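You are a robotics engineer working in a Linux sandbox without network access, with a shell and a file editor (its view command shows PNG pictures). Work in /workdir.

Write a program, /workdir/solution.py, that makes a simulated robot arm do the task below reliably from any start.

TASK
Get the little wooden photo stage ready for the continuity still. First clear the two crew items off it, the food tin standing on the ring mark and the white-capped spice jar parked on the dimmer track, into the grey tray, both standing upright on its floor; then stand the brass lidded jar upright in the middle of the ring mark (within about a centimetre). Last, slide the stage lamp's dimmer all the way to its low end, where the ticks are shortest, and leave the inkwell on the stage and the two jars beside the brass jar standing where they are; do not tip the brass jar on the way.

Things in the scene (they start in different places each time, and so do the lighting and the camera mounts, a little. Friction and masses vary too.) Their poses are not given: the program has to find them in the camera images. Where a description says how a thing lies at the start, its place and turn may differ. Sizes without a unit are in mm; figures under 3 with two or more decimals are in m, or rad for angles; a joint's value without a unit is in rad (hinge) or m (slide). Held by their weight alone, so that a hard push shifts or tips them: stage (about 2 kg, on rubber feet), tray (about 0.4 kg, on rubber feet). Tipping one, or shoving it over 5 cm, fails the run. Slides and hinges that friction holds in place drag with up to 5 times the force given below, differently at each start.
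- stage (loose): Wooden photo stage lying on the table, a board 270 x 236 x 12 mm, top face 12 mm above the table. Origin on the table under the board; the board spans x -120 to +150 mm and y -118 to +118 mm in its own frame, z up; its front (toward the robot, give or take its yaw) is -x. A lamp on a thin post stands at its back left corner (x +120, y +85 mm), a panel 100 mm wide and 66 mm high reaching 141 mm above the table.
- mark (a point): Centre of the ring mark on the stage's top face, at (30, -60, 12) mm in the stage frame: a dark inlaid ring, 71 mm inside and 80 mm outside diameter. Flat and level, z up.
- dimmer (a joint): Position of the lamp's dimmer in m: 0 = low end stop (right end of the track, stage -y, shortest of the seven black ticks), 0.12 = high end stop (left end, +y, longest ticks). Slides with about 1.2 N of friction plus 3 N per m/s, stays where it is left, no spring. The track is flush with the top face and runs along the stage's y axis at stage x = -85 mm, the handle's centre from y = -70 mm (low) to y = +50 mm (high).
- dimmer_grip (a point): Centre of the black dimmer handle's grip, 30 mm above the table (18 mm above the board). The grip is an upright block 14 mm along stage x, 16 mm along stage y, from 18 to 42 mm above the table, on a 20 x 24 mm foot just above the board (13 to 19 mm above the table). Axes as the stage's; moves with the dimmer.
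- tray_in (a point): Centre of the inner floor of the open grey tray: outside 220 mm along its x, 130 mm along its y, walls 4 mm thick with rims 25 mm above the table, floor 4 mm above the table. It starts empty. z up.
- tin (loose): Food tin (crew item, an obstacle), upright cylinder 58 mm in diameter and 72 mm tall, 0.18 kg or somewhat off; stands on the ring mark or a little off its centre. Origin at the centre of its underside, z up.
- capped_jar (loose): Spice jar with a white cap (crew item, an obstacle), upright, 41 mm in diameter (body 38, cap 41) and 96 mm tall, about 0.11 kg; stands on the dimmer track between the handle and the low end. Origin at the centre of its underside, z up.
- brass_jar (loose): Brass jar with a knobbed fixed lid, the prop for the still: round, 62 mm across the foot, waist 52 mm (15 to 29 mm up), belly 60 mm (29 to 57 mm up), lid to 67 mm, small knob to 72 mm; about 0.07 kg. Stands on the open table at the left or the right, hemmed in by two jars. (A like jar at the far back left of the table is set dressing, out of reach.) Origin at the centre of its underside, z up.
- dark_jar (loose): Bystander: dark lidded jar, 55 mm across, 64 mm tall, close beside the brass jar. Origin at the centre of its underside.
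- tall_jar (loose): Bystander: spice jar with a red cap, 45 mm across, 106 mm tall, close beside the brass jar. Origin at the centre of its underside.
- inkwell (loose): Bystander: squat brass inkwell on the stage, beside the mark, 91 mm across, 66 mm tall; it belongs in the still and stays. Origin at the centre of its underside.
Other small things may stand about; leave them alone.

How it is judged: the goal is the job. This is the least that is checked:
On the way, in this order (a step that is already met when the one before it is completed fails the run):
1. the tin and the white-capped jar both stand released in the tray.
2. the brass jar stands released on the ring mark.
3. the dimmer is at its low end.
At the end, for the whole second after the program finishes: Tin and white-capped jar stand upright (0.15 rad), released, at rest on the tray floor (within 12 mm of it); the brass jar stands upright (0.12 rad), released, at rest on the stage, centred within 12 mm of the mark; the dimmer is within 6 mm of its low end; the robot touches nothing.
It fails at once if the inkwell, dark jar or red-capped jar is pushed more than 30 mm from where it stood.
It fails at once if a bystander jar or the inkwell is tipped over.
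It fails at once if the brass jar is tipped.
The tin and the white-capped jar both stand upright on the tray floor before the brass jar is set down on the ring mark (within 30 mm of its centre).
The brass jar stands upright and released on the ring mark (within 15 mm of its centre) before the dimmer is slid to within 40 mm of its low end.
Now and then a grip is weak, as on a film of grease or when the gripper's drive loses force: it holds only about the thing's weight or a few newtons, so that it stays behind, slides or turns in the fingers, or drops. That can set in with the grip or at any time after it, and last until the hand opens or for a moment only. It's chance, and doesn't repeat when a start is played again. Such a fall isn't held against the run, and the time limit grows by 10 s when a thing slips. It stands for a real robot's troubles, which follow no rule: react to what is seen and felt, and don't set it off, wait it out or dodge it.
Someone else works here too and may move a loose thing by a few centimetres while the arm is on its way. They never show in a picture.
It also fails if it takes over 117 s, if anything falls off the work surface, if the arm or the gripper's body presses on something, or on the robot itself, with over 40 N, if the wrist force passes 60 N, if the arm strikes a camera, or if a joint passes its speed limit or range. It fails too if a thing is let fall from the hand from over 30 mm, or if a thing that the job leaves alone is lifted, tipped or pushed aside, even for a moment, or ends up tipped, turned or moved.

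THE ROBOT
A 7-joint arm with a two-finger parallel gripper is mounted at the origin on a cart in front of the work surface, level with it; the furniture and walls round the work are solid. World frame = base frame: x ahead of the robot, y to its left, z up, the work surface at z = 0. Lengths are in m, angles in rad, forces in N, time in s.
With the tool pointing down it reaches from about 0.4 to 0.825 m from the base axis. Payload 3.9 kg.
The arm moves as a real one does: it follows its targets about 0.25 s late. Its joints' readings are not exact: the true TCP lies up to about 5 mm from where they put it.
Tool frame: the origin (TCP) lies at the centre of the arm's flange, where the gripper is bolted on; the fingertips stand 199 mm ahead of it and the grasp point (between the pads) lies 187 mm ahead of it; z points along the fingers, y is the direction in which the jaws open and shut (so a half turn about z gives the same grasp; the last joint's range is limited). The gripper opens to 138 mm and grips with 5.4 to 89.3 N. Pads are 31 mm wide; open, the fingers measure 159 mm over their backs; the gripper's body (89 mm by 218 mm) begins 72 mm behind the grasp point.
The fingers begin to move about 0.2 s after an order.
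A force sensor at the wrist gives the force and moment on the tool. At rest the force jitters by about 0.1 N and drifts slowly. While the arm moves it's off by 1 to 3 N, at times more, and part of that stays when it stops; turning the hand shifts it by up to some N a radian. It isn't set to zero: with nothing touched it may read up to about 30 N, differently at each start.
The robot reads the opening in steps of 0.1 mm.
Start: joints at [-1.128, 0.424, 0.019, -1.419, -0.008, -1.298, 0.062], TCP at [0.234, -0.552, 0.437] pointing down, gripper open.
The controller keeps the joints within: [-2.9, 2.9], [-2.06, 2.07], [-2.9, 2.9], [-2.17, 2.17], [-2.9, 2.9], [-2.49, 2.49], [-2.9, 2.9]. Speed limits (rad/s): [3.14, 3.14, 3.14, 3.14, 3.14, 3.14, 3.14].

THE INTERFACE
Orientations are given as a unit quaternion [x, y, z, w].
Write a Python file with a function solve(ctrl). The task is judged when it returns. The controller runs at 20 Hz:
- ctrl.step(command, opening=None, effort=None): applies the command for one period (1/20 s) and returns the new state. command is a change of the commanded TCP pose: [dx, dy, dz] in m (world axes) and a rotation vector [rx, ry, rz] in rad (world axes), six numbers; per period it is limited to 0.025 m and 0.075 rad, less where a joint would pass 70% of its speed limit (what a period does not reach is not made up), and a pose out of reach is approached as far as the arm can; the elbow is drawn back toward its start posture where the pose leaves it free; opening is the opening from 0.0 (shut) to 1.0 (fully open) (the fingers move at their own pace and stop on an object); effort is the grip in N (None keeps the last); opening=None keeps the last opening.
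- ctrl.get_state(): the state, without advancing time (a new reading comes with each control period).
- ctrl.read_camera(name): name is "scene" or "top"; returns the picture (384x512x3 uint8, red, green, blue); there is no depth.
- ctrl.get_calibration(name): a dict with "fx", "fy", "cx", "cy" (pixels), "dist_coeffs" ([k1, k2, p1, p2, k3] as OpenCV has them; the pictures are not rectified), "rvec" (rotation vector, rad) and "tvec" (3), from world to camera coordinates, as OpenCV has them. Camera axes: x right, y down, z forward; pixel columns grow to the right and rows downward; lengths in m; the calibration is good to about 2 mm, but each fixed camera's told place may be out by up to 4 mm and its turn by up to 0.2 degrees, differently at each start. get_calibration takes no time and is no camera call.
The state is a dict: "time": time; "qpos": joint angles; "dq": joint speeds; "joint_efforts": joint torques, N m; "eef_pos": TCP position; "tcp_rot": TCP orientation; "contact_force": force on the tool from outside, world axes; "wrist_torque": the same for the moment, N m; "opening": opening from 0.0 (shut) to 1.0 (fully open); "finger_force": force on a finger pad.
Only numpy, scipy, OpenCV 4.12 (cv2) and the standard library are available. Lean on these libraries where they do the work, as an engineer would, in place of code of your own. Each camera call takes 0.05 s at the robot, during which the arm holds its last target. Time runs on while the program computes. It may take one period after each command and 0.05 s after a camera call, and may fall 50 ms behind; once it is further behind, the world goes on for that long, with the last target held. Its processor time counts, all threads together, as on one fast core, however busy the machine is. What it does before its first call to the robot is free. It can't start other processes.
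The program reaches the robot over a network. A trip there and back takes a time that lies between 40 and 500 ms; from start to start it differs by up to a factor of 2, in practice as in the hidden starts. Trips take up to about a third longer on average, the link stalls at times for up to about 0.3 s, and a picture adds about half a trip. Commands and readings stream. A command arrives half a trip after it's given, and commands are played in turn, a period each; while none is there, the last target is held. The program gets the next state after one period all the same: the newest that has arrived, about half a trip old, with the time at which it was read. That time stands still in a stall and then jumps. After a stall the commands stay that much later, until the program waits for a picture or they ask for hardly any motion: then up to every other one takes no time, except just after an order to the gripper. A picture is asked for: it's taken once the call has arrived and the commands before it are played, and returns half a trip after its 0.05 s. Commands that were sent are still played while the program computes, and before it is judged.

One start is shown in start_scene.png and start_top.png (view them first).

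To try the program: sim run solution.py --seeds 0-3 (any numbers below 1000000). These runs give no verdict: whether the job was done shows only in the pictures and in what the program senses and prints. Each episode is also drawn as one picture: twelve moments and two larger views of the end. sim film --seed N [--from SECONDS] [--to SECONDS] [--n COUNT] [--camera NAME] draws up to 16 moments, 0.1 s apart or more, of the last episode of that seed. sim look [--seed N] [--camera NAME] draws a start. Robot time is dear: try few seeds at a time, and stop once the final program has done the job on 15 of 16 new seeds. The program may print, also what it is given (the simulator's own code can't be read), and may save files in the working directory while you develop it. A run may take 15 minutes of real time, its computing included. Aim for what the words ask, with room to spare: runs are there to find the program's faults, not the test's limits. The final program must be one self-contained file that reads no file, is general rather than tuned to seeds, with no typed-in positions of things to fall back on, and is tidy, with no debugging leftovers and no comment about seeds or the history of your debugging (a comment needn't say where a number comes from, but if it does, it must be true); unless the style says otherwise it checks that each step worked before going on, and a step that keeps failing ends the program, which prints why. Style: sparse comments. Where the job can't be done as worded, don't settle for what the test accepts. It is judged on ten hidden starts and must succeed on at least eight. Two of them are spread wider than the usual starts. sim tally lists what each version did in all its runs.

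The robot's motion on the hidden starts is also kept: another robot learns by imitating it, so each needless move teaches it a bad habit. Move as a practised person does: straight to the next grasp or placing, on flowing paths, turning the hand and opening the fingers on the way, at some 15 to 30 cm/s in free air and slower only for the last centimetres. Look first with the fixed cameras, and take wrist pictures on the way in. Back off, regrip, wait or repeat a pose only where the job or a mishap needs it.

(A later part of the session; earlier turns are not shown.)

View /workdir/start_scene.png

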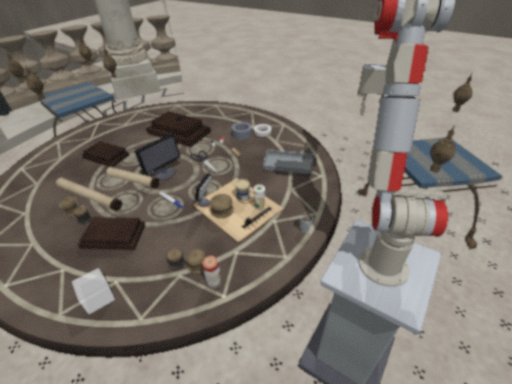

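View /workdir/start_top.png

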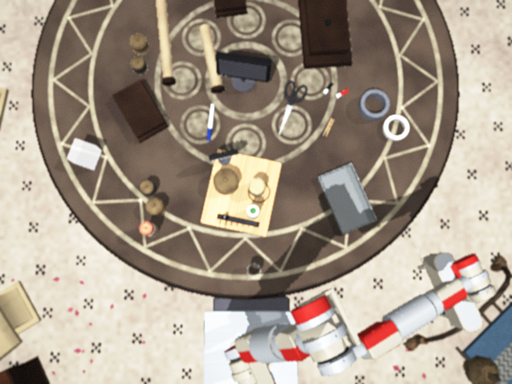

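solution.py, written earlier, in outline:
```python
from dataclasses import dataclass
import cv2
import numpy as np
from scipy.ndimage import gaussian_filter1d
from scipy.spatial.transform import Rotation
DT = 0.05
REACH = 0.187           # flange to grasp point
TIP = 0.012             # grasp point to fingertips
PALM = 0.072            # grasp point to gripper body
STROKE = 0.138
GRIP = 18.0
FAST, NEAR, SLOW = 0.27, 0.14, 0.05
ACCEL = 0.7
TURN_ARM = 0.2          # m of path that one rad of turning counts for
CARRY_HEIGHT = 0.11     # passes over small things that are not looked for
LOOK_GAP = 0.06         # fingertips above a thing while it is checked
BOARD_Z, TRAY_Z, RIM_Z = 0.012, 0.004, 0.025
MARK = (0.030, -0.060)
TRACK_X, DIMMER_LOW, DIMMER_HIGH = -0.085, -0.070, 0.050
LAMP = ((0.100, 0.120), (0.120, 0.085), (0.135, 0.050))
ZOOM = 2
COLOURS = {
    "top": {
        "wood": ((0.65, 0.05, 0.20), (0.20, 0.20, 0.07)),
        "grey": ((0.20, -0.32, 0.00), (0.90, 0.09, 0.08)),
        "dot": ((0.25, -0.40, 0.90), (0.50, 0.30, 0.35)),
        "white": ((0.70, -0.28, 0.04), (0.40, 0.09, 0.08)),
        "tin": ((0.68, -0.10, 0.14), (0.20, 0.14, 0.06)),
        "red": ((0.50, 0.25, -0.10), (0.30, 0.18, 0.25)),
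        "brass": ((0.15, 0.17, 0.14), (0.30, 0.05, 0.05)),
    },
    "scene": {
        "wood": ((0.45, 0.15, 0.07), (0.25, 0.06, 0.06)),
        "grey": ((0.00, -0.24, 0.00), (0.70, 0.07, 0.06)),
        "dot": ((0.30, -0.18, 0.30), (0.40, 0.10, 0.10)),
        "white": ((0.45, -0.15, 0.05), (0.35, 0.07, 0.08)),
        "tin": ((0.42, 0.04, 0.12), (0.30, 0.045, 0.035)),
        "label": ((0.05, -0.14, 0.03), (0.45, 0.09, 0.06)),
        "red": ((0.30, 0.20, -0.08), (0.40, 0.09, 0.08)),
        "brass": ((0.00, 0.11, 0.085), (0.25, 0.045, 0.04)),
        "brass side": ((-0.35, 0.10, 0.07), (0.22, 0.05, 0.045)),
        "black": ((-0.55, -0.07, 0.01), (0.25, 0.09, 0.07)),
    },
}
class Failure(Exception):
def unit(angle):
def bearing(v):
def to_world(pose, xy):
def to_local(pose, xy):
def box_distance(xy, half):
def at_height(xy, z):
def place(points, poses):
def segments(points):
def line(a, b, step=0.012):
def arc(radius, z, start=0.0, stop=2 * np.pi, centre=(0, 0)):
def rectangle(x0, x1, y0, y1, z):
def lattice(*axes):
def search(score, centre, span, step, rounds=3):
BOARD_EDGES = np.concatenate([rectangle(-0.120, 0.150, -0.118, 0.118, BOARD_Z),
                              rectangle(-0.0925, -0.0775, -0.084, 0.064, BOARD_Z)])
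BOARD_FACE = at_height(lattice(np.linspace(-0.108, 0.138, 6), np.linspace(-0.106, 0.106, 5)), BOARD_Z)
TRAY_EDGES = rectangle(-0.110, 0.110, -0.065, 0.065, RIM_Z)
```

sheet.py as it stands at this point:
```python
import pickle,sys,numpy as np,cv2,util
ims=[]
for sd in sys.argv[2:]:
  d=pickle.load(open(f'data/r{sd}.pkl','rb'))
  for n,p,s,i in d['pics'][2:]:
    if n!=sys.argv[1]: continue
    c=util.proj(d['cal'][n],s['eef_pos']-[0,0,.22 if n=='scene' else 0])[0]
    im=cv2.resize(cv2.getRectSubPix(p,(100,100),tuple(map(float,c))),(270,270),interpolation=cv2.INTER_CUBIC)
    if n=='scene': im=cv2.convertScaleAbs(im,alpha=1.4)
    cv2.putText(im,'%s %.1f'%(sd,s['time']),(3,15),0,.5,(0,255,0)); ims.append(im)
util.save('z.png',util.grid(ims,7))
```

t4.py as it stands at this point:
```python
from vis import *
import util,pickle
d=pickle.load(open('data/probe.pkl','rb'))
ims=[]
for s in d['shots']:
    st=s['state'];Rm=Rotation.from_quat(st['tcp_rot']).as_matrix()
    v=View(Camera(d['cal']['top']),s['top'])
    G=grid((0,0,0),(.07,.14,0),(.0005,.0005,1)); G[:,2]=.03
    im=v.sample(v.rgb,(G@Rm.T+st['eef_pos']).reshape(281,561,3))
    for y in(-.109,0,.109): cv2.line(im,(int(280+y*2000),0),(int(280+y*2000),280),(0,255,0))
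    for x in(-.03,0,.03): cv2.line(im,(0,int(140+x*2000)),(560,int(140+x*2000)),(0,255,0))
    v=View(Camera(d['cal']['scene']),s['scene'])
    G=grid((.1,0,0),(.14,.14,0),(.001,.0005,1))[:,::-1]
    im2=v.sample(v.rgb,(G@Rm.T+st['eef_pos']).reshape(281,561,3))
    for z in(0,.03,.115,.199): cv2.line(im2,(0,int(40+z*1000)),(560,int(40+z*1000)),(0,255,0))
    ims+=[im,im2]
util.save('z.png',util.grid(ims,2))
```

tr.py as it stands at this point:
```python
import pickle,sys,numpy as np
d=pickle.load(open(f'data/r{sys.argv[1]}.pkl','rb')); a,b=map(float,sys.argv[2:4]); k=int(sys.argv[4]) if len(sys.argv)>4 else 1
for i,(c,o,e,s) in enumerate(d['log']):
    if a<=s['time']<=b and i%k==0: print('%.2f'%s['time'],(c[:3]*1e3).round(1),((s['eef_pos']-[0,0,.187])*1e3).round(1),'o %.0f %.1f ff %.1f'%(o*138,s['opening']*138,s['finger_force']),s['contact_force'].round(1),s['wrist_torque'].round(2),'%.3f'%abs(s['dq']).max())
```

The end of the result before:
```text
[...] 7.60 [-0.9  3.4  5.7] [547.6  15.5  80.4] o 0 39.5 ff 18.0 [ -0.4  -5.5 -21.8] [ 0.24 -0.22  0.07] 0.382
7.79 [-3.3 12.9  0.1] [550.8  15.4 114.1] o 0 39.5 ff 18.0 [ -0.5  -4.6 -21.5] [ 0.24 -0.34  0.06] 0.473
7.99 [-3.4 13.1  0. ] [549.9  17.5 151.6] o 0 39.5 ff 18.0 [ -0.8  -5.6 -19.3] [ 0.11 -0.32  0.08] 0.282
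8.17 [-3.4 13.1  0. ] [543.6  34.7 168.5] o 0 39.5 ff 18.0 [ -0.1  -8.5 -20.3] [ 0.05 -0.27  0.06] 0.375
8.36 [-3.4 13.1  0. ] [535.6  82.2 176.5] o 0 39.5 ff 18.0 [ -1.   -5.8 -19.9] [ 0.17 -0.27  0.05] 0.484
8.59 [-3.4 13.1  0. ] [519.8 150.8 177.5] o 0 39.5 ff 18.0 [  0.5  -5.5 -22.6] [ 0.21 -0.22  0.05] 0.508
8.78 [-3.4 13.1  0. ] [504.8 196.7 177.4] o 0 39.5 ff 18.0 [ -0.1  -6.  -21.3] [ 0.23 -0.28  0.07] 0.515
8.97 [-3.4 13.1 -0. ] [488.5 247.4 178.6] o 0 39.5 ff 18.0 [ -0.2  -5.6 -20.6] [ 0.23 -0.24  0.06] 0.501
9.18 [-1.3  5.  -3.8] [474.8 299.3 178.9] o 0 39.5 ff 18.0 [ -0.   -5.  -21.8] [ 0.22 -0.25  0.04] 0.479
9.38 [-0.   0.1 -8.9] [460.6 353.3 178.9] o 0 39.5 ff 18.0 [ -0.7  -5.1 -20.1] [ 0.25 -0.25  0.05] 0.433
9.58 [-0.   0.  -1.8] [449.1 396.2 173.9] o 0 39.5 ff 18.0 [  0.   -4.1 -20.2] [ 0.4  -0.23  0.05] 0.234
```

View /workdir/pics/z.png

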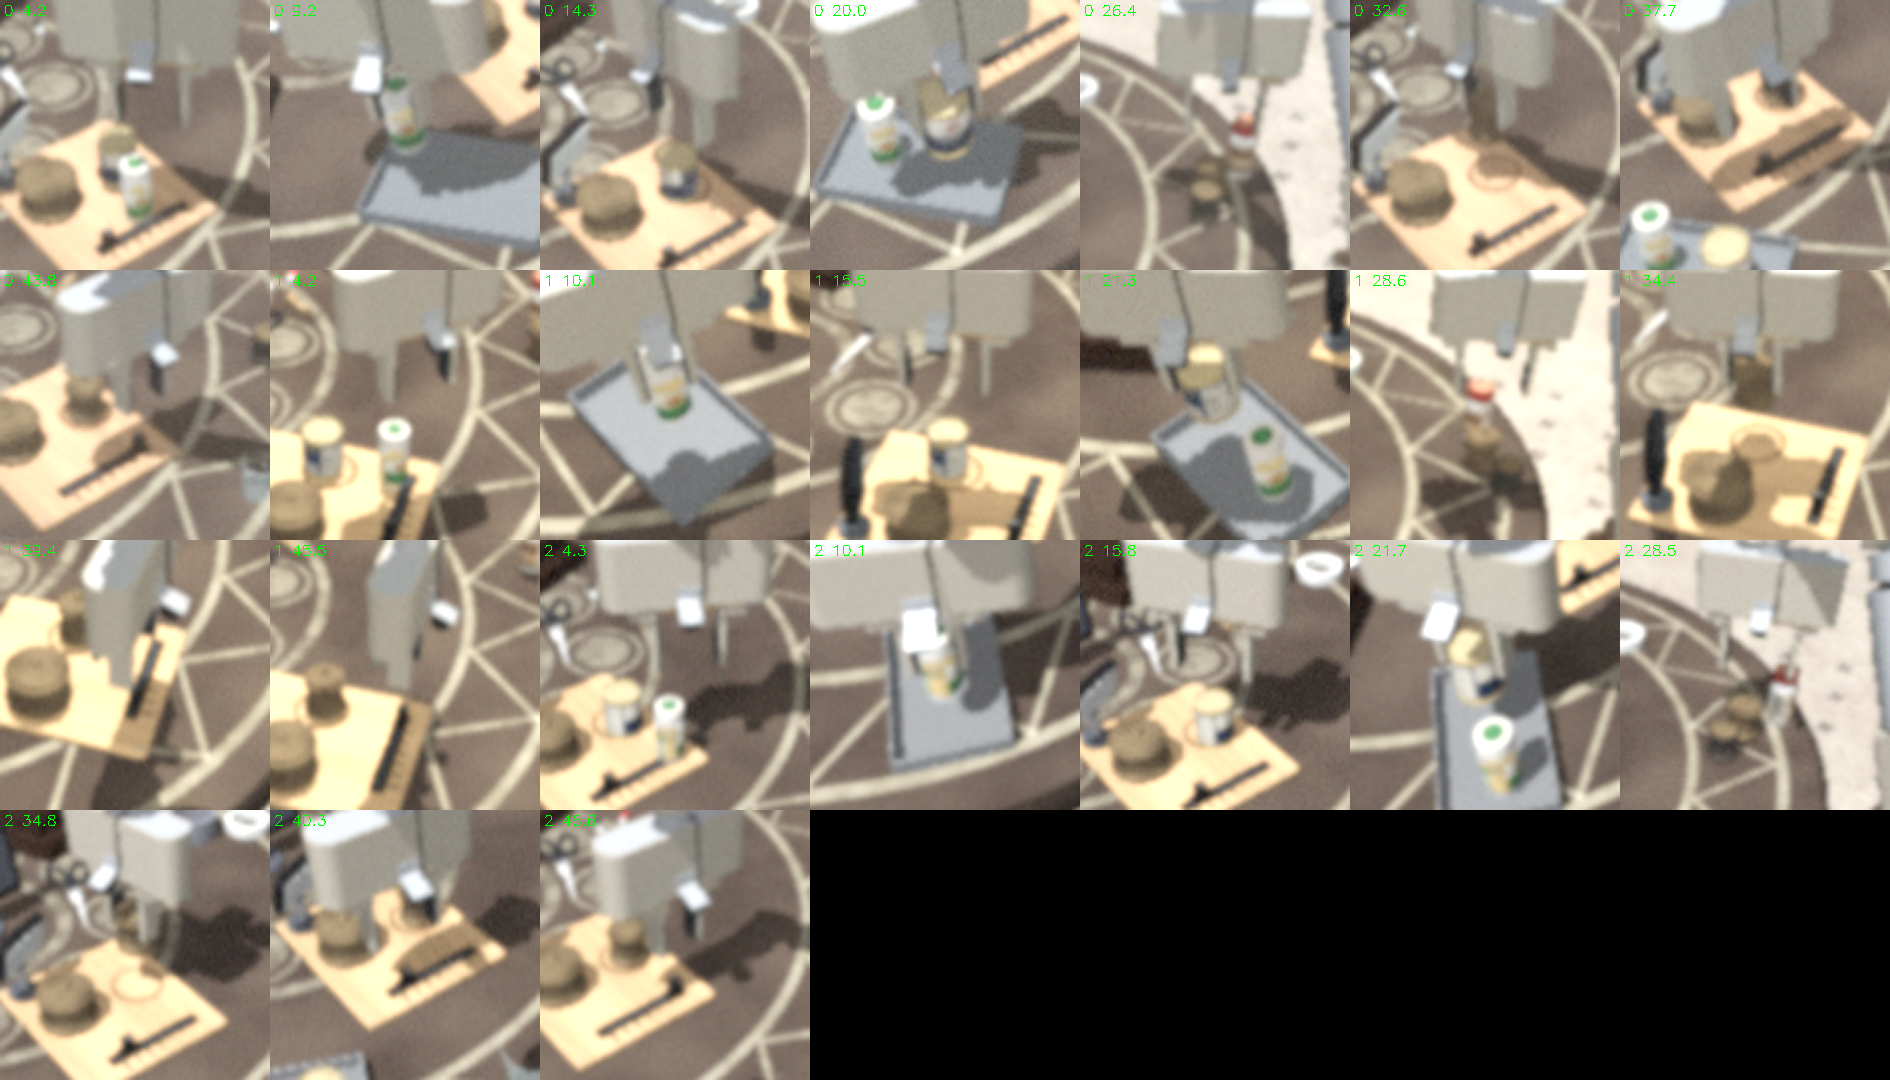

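```bash
cd /workdir; cat > he.py <<'E'
import solution as S, util, numpy as np, cv2, pickle
from scipy.spatial.transform import Rotation as R
from scipy.optimize import minimize
class C:
    def __init__(s,d): s.d=d
    def get_calibration(s,n): return s.d['cal'][n]
data=[]
for sd in (0,1,2):
    d=pickle.load(open(f'data/r{sd}.pkl','rb')); cam=S.Camera(C(d),'top')
    for n,p,s,i in d['pics']:
        if n=='top' and abs(s['dq']).max()<.03: data.append((sd,S.View(cam,p),s))
d=pickle.load(open('data/probe.pkl','rb')); cam=S.Camera(C(d),'top')
for s in d['shots']: data.append((0,S.View(cam,s['top']),s['state']))
def shape(L,W,r,z):
    e=np.concatenate([S.line((W,.055,0),(W,L-r,0),.006),S.arc(r,0,0,np.pi/2,(W-r,L-r)),S.arc(r,0,np.pi/2,np.pi,(r-W,L-r)),S.line((-W,.055,0),(-W,L-r,0),.006)])
    return np.concatenate([e,e*(1,-1,1)])-(0,0,z)
def fit(v,s,sh):
    tcp=s['eef_pos']; x=R.from_quat(s['tcp_rot']).apply((1,0,0))
    p,val=S.search(lambda p:v.outline(sh,p+[0,0,0,tcp[2]]),(*tcp[:2],S.bearing(x)),(.018,.018,0),(.002,.002,1))
    return tcp[:2]-p[:2],val
for L in(.104,.105,.106,.107):
  for W in(.027,.028,.029):
    print(L,W,[round(np.mean([fit(v,s,shape(L,W,r,.008))[1] for _,v,s in data]),3) for r in(.02,.023,.026)])
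for z in(0,.004,.008,.012):
    o=np.array([fit(v,s,shape(.106,.028,.023,z))[0] for _,v,s in data])*1e3; sd=np.array([a[0] for a in data])
    print(z,[(o[sd==k].mean(0).round(1),o[sd==k].std(0).round(1)) for k in range(3)])
for k,v,s in data:
    o,val=fit(v,s,shape(.106,.028,.023,.008)); print(k,s['eef_pos'].round(2),round(float(S.bearing(R.from_quat(s['tcp_rot']).apply((1,0,0)))),1),(o*1e3).round(1),round(val,2))
E
python3 he.py; sed -i "s/((s\['eef_pos'\]-\[0,0,.187\])\*1e3)/((s['eef_pos']+R.from_quat(s['tcp_rot']).apply([0,0,.187]))*1e3)/; 1a from scipy.spatial.transform import Rotation as R" tr.py; python3 tr.py 1 40.8 44.5 3;python3 tr.py 2 41.8 45.5 3
```

```text
0.104 0.027 [np.float32(0.232), np.float32(0.226), np.float32(0.217)]
0.104 0.028 [np.float32(0.248), np.float32(0.243), np.float32(0.235)]
0.104 0.029 [np.float32(0.256), np.float32(0.251), np.float32(0.245)]
0.105 0.027 [np.float32(0.236), np.float32(0.228), np.float32(0.219)]
0.105 0.028 [np.float32(0.254), np.float32(0.245), np.float32(0.237)]
0.105 0.029 [np.float32(0.262), np.float32(0.255), np.float32(0.248)]
0.106 0.027 [np.float32(0.242), np.float32(0.232), np.float32(0.222)]
0.106 0.028 [np.float32(0.26), np.float32(0.25), np.float32(0.24)]
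0.106 0.029 [np.float32(0.269), np.float32(0.26), np.float32(0.251)]
0.107 0.027 [np.float32(0.251), np.float32(0.238), np.float32(0.225)]
0.107 0.028 [np.float32(0.27), np.float32(0.257), np.float32(0.244)]
0.107 0.029 [np.float32(0.277), np.float32(0.268), np.float32(0.256)]
0 [(array([-4.2,  2. ]), array([3.5, 4.1])), (array([ 1.1, -4. ]), array([2.9, 2.7])), (array([-6.3,  0. ]), array([3.1, 2. ]))]
0.004 [(array([-5.1,  2. ]), array([3.6, 4.1])), (array([ 0.4, -4. ]), array([3.4, 2.7])), (array([-7.4, -0. ]), array([3.4, 1.7]))]
0.008 [(array([-5.7,  2.7]), array([4., 4.])), (array([ 0.1, -3.7]), array([3.8, 2.9])), (array([-8.4, -0.1]), array([3.7, 2. ]))]
0.012 [(array([-6.7,  2.3]), array([4.1, 4.2])), (array([-0.6, -3.8]), array([4. , 3.1])), (array([-9.4, -0.2]), array([3.8, 2.6]))]
0 [ 0.24 -0.55  0.43] -1.2 [1.6 1.8] 0.26
0 [0.5  0.05 0.37] -1.2 [-8.   0.9] 0.26
0 [0.53 0.32 0.3 ] -1.2 [-12.9  -0.4] 0.29
0 [ 0.57 -0.01  0.34] -1.9 [-8.9  4.9] 0.23
0 [ 0.57 -0.    0.25] -1.9 [-7.8  5.1] 0.2
0 [0.43 0.29 0.29] -0.5 [-8.9 -4. ] 0.28
0 [ 0.43 -0.36  0.33] -1.1 [-5.1 -2. ] 0.18
0 [ 0.43 -0.36  0.23] -1.1 [-6.2 -2. ] 0.17
0 [ 0.58 -0.02  0.29] -1.7 [-8.9  4. ] 0.23
0 [0.5  0.13 0.3 ] -0.3 [-2.   6.4] 0.2
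1 [ 0.24 -0.55  0.43] -1.2 [ 4.7 -4.4] 0.29
1 [0.45 0.04 0.37] -0.5 [5.8 2. ] 0.24
1 [0.5  0.45 0.3 ] -0.5 [1.3 0.2] 0.29
1 [0.56 0.07 0.34] -1.1 [-3.6 -7.6] 0.3
1 [0.55 0.08 0.25] -1.1 [-3.1 -4.7] 0.29
1 [0.59 0.43 0.29] -1.0 [-6.2 -6.4] 0.29
1 [ 0.42 -0.37  0.33] -1.0 [ 1.6 -5.1] 0.25
1 [ 0.42 -0.37  0.23] -1.0 [ 2.9 -5.3] 0.26
1 [0.55 0.07 0.29] -1.1 [-3.6 -4.7] 0.3
1 [0.4  0.14 0.3 ] 0.3 [ 1.1 -0.9] 0.15
2 [ 0.24 -0.55  0.43] -1.2 [0.2 0.4] 0.23
2 [0.55 0.01 0.37] -0.8 [-6.7  0. ] 0.27
2 [0.45 0.41 0.3 ] -0.8 [-10.   -3.8] 0.3
2 [0.64 0.   0.34] -1.3 [-7.8  1.1] 0.23
2 [0.65 0.   0.25] -1.3 [-10.2   0.2] 0.23
2 [0.52 0.35 0.29] -1.3 [-14.2  -1.3] 0.32
2 [ 0.45 -0.38  0.33] -1.3 [-10.4  -0.2] 0.16
2 [ 0.46 -0.38  0.23] -1.3 [-7.1 -0.2] 0.21
2 [ 0.66 -0.01  0.29] -1.7 [-11.6   4.4] 0.27
2 [0.57 0.12 0.3 ] -0.3 [-5.8 -1.3] 0.25
0 [ 0.24 -0.55  0.43] -1.2 [1.6 1.8] 0.26
0 [ 0.45 -0.35  0.39] -0.6 [-4.9 -3.8] 0.29
0 [ 0.58 -0.03  0.34] -0.0 [-2.9  9.8] 0.29
0 [ 0.58 -0.03  0.34] 1.6 [-7.1  3.3] 0.28
0 [ 0.58 -0.03  0.34] 0.9 [-7.8  7.6] 0.21
0 [0.45 0.35 0.34] 0.9 [-8.4  5.1] 0.22
0 [ 0.72 -0.    0.39] -0.8 [0.2 7.6] 0.23
40.85 [0. 0. 0.] [399.7 144.7  43.2] o 0 50.0 ff 0.0 [  1.9 -11.4  -6.1] [-0.04  0.08 -0.2 ] 0.177
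40.99 [0. 0. 0.] [400.2 144.6  37.4] o 0 45.5 ff 1.3 [  3.3 -13.   -3.6] [-0.54 -0.11 -0.21] 0.105
41.15 [0. 0. 0.] [402.8 137.7  35.8] o 0 15.9 ff 18.0 [  2.7 -11.7  -2.2] [ 0.3   0.17 -0.03] 0.112
41.27 [ 1.4 -4.1  0. ] [402.8 137.9  35.7] o 0 15.9 ff 18.0 [  3.  -13.5   4.5] [-0.42  0.04 -0.18] 0.056
41.44 [ 2.2 -6.7  0. ] [402.7 137.9  35.6] o 0 15.9 ff 18.0 [  3.3 -13.1   7.1] [-0.31 -0.07 -0.19] 0.047
41.60 [ 2.2 -6.7  0. ] [402.7 137.8  35.6] o 0 15.9 ff 18.0 [  2.9 -12.   10.1] [-0.12  0.03 -0.2 ] 0.042
41.73 [ 2.2 -6.7  0. ] [402.7 137.7  35.5] o 0 15.9 ff 18.0 [  2.1 -10.5  17.6] [ 0.03  0.13 -0.22] 0.251
41.89 [ 2.2 -6.6  0. ] [406.2 127.4  35.5] o 0 15.9 ff 18.0 [ 1.5 -9.6 15.8] [ 0.46  0.32 -0.32] 0.320
42.04 [ 0.8 -2.5  0. ] [412.3 109.2  35.5] o 0 15.9 ff 18.0 [ 0.4 -8.8 17.4] [ 0.48  0.51 -0.31] 0.346
42.19 [ 0.8 -2.4  0. ] [418.7  89.6  35.5] o 0 15.9 ff 18.0 [ 0.1 -9.  18.6] [ 0.48  0.56 -0.3 ] 0.352
42.35 [ 0.5 -1.5  0. ] [425.4  69.5  35.5] o 0 15.9 ff 18.0 [ 0.9 -9.2 18.4] [ 0.43  0.53 -0.28] 0.287
42.50 [ 0.2 -0.5  0. ] [429.8  56.2  35.5] o 0 15.9 ff 18.0 [  1.1 -10.2  17.7] [ 0.43  0.5  -0.28] 0.192
42.64 [ 0.2 -0.5  0. ] [432.6  47.6  35.5] o 0 15.9 ff 18.0 [ 0.6 -9.3 17.7] [ 0.44  0.49 -0.29] 0.147
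42.79 [ 0.2 -0.5  0. ] [434.7  41.2  35.5] o 0 15.9 ff 18.0 [  0.8 -10.   16.9] [ 0.42  0.47 -0.3 ] 0.087
42.93 [ 0.2 -0.5  0. ] [435.8  38.1  35.5] o 0 15.9 ff 18.0 [ 0.5 -9.2 17.1] [ 0.43  0.47 -0.29] 0.056
43.08 [ 0.1 -0.2  0. ] [436.4  36.2  35.5] o 0 15.9 ff 18.0 [ 0.5 -9.6 17.3] [ 0.43  0.47 -0.3 ] 0.041
43.24 [ 0.1 -0.2  0. ] [437.   34.5  35.5] o 0 15.9 ff 18.0 [ 0.3 -9.  17.2] [ 0.43  0.47 -0.3 ] 0.037
43.39 [0. 0. 0.] [437.4  33.   35.5] o 0 15.9 ff 18.0 [ 0.6 -9.4 17.5] [ 0.44  0.47 -0.29] 0.035
43.53 [0. 0. 0.] [437.8  31.9  35.5] o 0 15.9 ff 18.0 [ 0.5 -9.  17.3] [ 0.43  0.47 -0.3 ] 0.026
43.68 [0. 0. 0.] [438.1  31.   35.5] o 0 15.9 ff 18.0 [ 1.  -9.4 17.2] [ 0.43  0.47 -0.28] 0.021
43.84 [0. 0. 0.] [438.3  30.2  35.5] o 50 15.9 ff 18.0 [ 1.4 -8.9 16.8] [ 0.45  0.43 -0.28] 0.015
43.99 [0. 0. 0.] [438.6  29.5  35.5] o 50 15.9 ff 18.0 [ 1.3 -9.3 17. ] [ 0.44  0.38 -0.26] 0.015
44.13 [0. 0. 0.] [438.6  29.4  35.5] o 50 15.9 ff 18.0 [ 1.2 -9.3 17. ] [ 0.46  0.38 -0.25] 0.013
44.29 [0. 0. 0.] [438.   28.6  33.2] o 50 30.7 ff 0.0 [  2.3 -10.7  -7.5] [-0.02  0.05 -0.18] 0.042
44.44 [0.  0.  4.4] [436.7  26.8  32.9] o 50 49.0 ff 0.0 [  2.3 -11.4  -5.3] [-0.04  0.09 -0.19] 0.023
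41.94 [0. 0. 0.] [581.6 119.7  37.2] o 0 40.7 ff 0.0 [ -0.7  -4.5 -19.9] [ 0.31 -0.14  0.02] 0.079
42.10 [0. 0. 0.] [581.3 119.3  35.8] o 0 15.9 ff 18.0 [ -1.   -4.4 -16.2] [ 0.37 -0.09  0.08] 0.065
42.23 [-1.3 -4.2  0. ] [581.2 119.3  35.7] o 0 15.9 ff 18.0 [ -0.6  -4.5 -11.5] [ 0.37 -0.13  0.05] 0.059
42.37 [-2.  -6.7  0. ] [581.2 119.3  35.7] o 0 15.9 ff 18.0 [-0.  -4.5 -9.3] [ 0.39 -0.2   0.06] 0.054
42.54 [-2.  -6.7  0. ] [581.2 119.3  35.7] o 0 15.9 ff 18.0 [ 0.7 -2.9 -8.5] [ 0.72 -0.33  0.03] 0.073
42.68 [-2.  -6.7  0. ] [580.5 116.7  35.6] o 0 15.9 ff 18.0 [-1.8 -0.9 -1.1] [1.11 0.26 0.01] 0.119
42.83 [-0.8 -2.7  0. ] [576.4 102.3  35.5] o 0 15.9 ff 18.0 [-1.4 -1.1  1.3] [1.07 0.16 0.02] 0.221
42.99 [-0.7 -2.4  0. ] [570.3  81.2  35.5] o 0 15.9 ff 18.0 [-1.6 -1.4  1.4] [1.08 0.11 0.02] 0.252
43.14 [-0.5 -1.8  0. ] [564.7  61.7  35.5] o 0 15.9 ff 18.0 [-1.2 -2.1  2. ] [1.02 0.05 0.02] 0.229
43.28 [-0.1 -0.5  0. ] [560.9  48.4  35.5] o 0 15.9 ff 18.0 [-1.2 -2.2  1.3] [ 1.   -0.01  0.01] 0.160
43.42 [-0.1 -0.5  0. ] [558.4  39.6  35.5] o 0 15.9 ff 18.0 [ 0.1 -0.6  0.4] [ 0.98 -0.03  0.02] 0.126
43.58 [-0.1 -0.5  0. ] [556.4  32.7  35.5] o 0 15.9 ff 18.0 [-1.  -2.3  1. ] [ 0.94 -0.04  0.03] 0.084
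43.74 [-0.1 -0.5  0. ] [555.4  29.1  35.4] o 0 15.9 ff 18.0 [-0.7 -1.9  1. ] [ 0.95 -0.04  0.03] 0.053
43.80 [-0.1 -0.3  0. ] [555.1  28.2  35.4] o 0 15.9 ff 18.0 [-0.4 -1.5  1.1] [ 0.96 -0.04  0.02] 0.049
44.02 [-0.1 -0.2  0. ] [554.3  25.2  35.4] o 0 15.9 ff 18.0 [-1.  -2.4  0.9] [0.98 0.01 0.03] 0.045
44.19 [0. 0. 0.] [553.7  23.2  35.4] o 0 15.9 ff 18.0 [-1.  -2.1  0.8] [0.97 0.01 0.02] 0.026
44.33 [0. 0. 0.] [553.4  22.1  35.4] o 0 15.9 ff 18.0 [-1.2 -1.6  1. ] [0.99 0.01 0.03] 0.035
44.49 [0. 0. 0.] [553.   20.7  35.5] o 0 15.9 ff 18.0 [-1.3 -2.   0.7] [0.98 0.01 0.02] 0.026
44.62 [0. 0. 0.] [552.9  20.2  35.5] o 50 15.9 ff 18.0 [-1.1 -1.9 -0.4] [ 0.95 -0.05  0.03] 0.026
44.80 [0. 0. 0.] [552.8  20.   35.5] o 50 15.9 ff 18.0 [-0.9 -1.7 -1.5] [ 0.94 -0.06  0.02] 0.024
44.94 [0. 0. 0.] [552.8  20.   35.5] o 50 15.9 ff 18.0 [-1.  -1.9 -2.2] [ 0.94 -0.07  0.02] 0.027
45.09 [0. 0. 0.] [552.8  20.   35.5] o 50 15.9 ff 18.0 [-0.8 -1.8 -3. ] [ 0.92 -0.06  0.03] 0.022
45.23 [0. 0. 0.] [550.5  18.6  33.3] o 50 28.8 ff 0.0 [ -2.   -4.4 -22.4] [ 0.36 -0.13  0.01] 0.149
45.38 [0.  0.  2.6] [551.3  16.   34.4] o 50 49.0 ff 0.0 [ -0.7  -4.9 -18.8] [ 0.32 -0.15  0.02] 0.078
45.49 [0.  0.  7.9] [550.3  15.3  34.1] o 50 50.0 ff 0.0 [ -1.3  -5.  -20.6] [ 0.33 -0.11  0.02] 0.132
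```

```bash
cd /workdir; sed -i 's/(.104,.105,.106,.107)/(.110,.111,.112,.113)/; s/(.027,.028,.029)/(.029,.030,.031)/; s/in(.02,.023,.026)/in(.022,.025,.028)/; s/shape(.106,.028,.023,z)/shape(.112,.030,.025,z)/; s/shape(.106,.028,.023,.008)/shape(.112,.030,.025,.002)/; s/in(0,.004,.008,.012)/in(-.008,-.004,0,.004,.008)/' he.py; python3 he.py
```

```text
0.11 0.029 [np.float32(0.288), np.float32(0.288), np.float32(0.276)]
0.11 0.03 [np.float32(0.28), np.float32(0.286), np.float32(0.279)]
0.11 0.031 [np.float32(0.263), np.float32(0.274), np.float32(0.272)]
0.111 0.029 [np.float32(0.285), np.float32(0.287), np.float32(0.284)]
0.111 0.03 [np.float32(0.275), np.float32(0.283), np.float32(0.285)]
0.111 0.031 [np.float32(0.256), np.float32(0.269), np.float32(0.275)]
0.112 0.029 [np.float32(0.278), np.float32(0.287), np.float32(0.286)]
0.112 0.03 [np.float32(0.267), np.float32(0.28), np.float32(0.285)]
0.112 0.031 [np.float32(0.247), np.float32(0.263), np.float32(0.274)]
0.113 0.029 [np.float32(0.268), np.float32(0.281), np.float32(0.283)]
0.113 0.03 [np.float32(0.256), np.float32(0.271), np.float32(0.28)]
0.113 0.031 [np.float32(0.238), np.float32(0.254), np.float32(0.266)]
-0.008 [(array([0.3, 1.2]), array([2.2, 2.9])), (array([ 4.6, -3.5]), array([2. , 3.9])), (array([-1.7,  0.8]), array([2.3, 2.7]))]
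-0.004 [(array([-0.5,  1.3]), array([2.2, 2.3])), (array([ 3.5, -3.9]), array([2. , 3.1])), (array([-2.5,  0.8]), array([2.4, 2. ]))]
0 [(array([-1.2,  1.6]), array([2.4, 1.8])), (array([ 2.9, -4. ]), array([2.1, 2.6])), (array([-3.2,  0.9]), array([2.5, 1.4]))]
0.004 [(array([-1.9,  1.7]), array([2.5, 1.4])), (array([ 2.2, -4.5]), array([2.2, 2.4])), (array([-3.9,  1. ]), array([2.6, 1.1]))]
0.008 [(array([-2.7,  1.9]), array([2.5, 1.1])), (array([ 1.9, -4.6]), array([2.5, 2.4])), (array([-4.6,  1. ]), array([2.5, 1.3]))]
0 [ 0.24 -0.55  0.43] -1.2 [4.2 1.1] 0.25
0 [0.5  0.05 0.37] -1.2 [-2.  2.] 0.3
0 [0.53 0.32 0.3 ] -1.2 [-5.8  2.9] 0.28
0 [ 0.57 -0.01  0.34] -1.9 [-1.6  2.7] 0.24
0 [ 0.57 -0.    0.25] -1.9 [-0.9  2.4] 0.19
0 [0.43 0.29 0.29] -0.5 [-4.7  1.8] 0.39
0 [ 0.43 -0.36  0.33] -1.1 [-1.6 -2.7] 0.18
0 [ 0.43 -0.36  0.23] -1.1 [-1.8 -0.7] 0.17
0 [ 0.58 -0.02  0.29] -1.7 [-2.7  2.2] 0.23
0 [0.5  0.13 0.3 ] -0.3 [-2.9  2.2] 0.31
1 [ 0.24 -0.55  0.43] -1.2 [ 6.9 -3.3] 0.26
1 [0.45 0.04 0.37] -0.5 [ 4.2 -2.4] 0.29
1 [0.5  0.45 0.3 ] -0.5 [ 0.7 -3.6] 0.36
1 [0.56 0.07 0.34] -1.1 [ 2.  -5.3] 0.38
1 [0.55 0.08 0.25] -1.1 [ 2.  -2.2] 0.35
1 [0.59 0.43 0.29] -1.0 [ 0.2 -2.2] 0.32
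1 [ 0.42 -0.37  0.33] -1.0 [ 5.6 -1.8] 0.21
1 [ 0.42 -0.37  0.23] -1.0 [ 0.2 -8.7] 0.22
1 [0.55 0.07 0.29] -1.1 [ 1.1 -2. ] 0.37
1 [0.4  0.14 0.3 ] 0.3 [ 4.4 -8.4] 0.15
2 [ 0.24 -0.55  0.43] -1.2 [3.6 1.6] 0.19
2 [0.55 0.01 0.37] -0.8 [-3.3  0.4] 0.3
2 [0.45 0.41 0.3 ] -0.8 [-6.4 -0.2] 0.35
2 [0.64 0.   0.34] -1.3 [-3.3  2. ] 0.27
2 [0.65 0.   0.25] -1.3 [-4.4  1.8] 0.28
2 [0.52 0.35 0.29] -1.3 [-5.3  1.6] 0.37
2 [ 0.45 -0.38  0.33] -1.3 [-5.3 -0.2] 0.18
2 [ 0.46 -0.38  0.23] -1.3 [-2.2 -1.8] 0.21
2 [ 0.66 -0.01  0.29] -1.7 [-4.2  2.4] 0.3
2 [0.57 0.12 0.3 ] -0.3 [-4.2  1.3] 0.27
0 [ 0.24 -0.55  0.43] -1.2 [4.2 1.1] 0.25
0 [ 0.45 -0.35  0.39] -0.6 [-1.6 -1.1] 0.28
0 [ 0.58 -0.03  0.34] -0.0 [-1.8  2.9] 0.35
0 [ 0.58 -0.03  0.34] 1.6 [-1.3  2.4] 0.3
0 [ 0.58 -0.03  0.34] 0.9 [-1.1  2.4] 0.22
0 [0.45 0.35 0.34] 0.9 [-3.6  3.3] 0.3
0 [ 0.72 -0.    0.39] -0.8 [-2.9  2.4] 0.33
```

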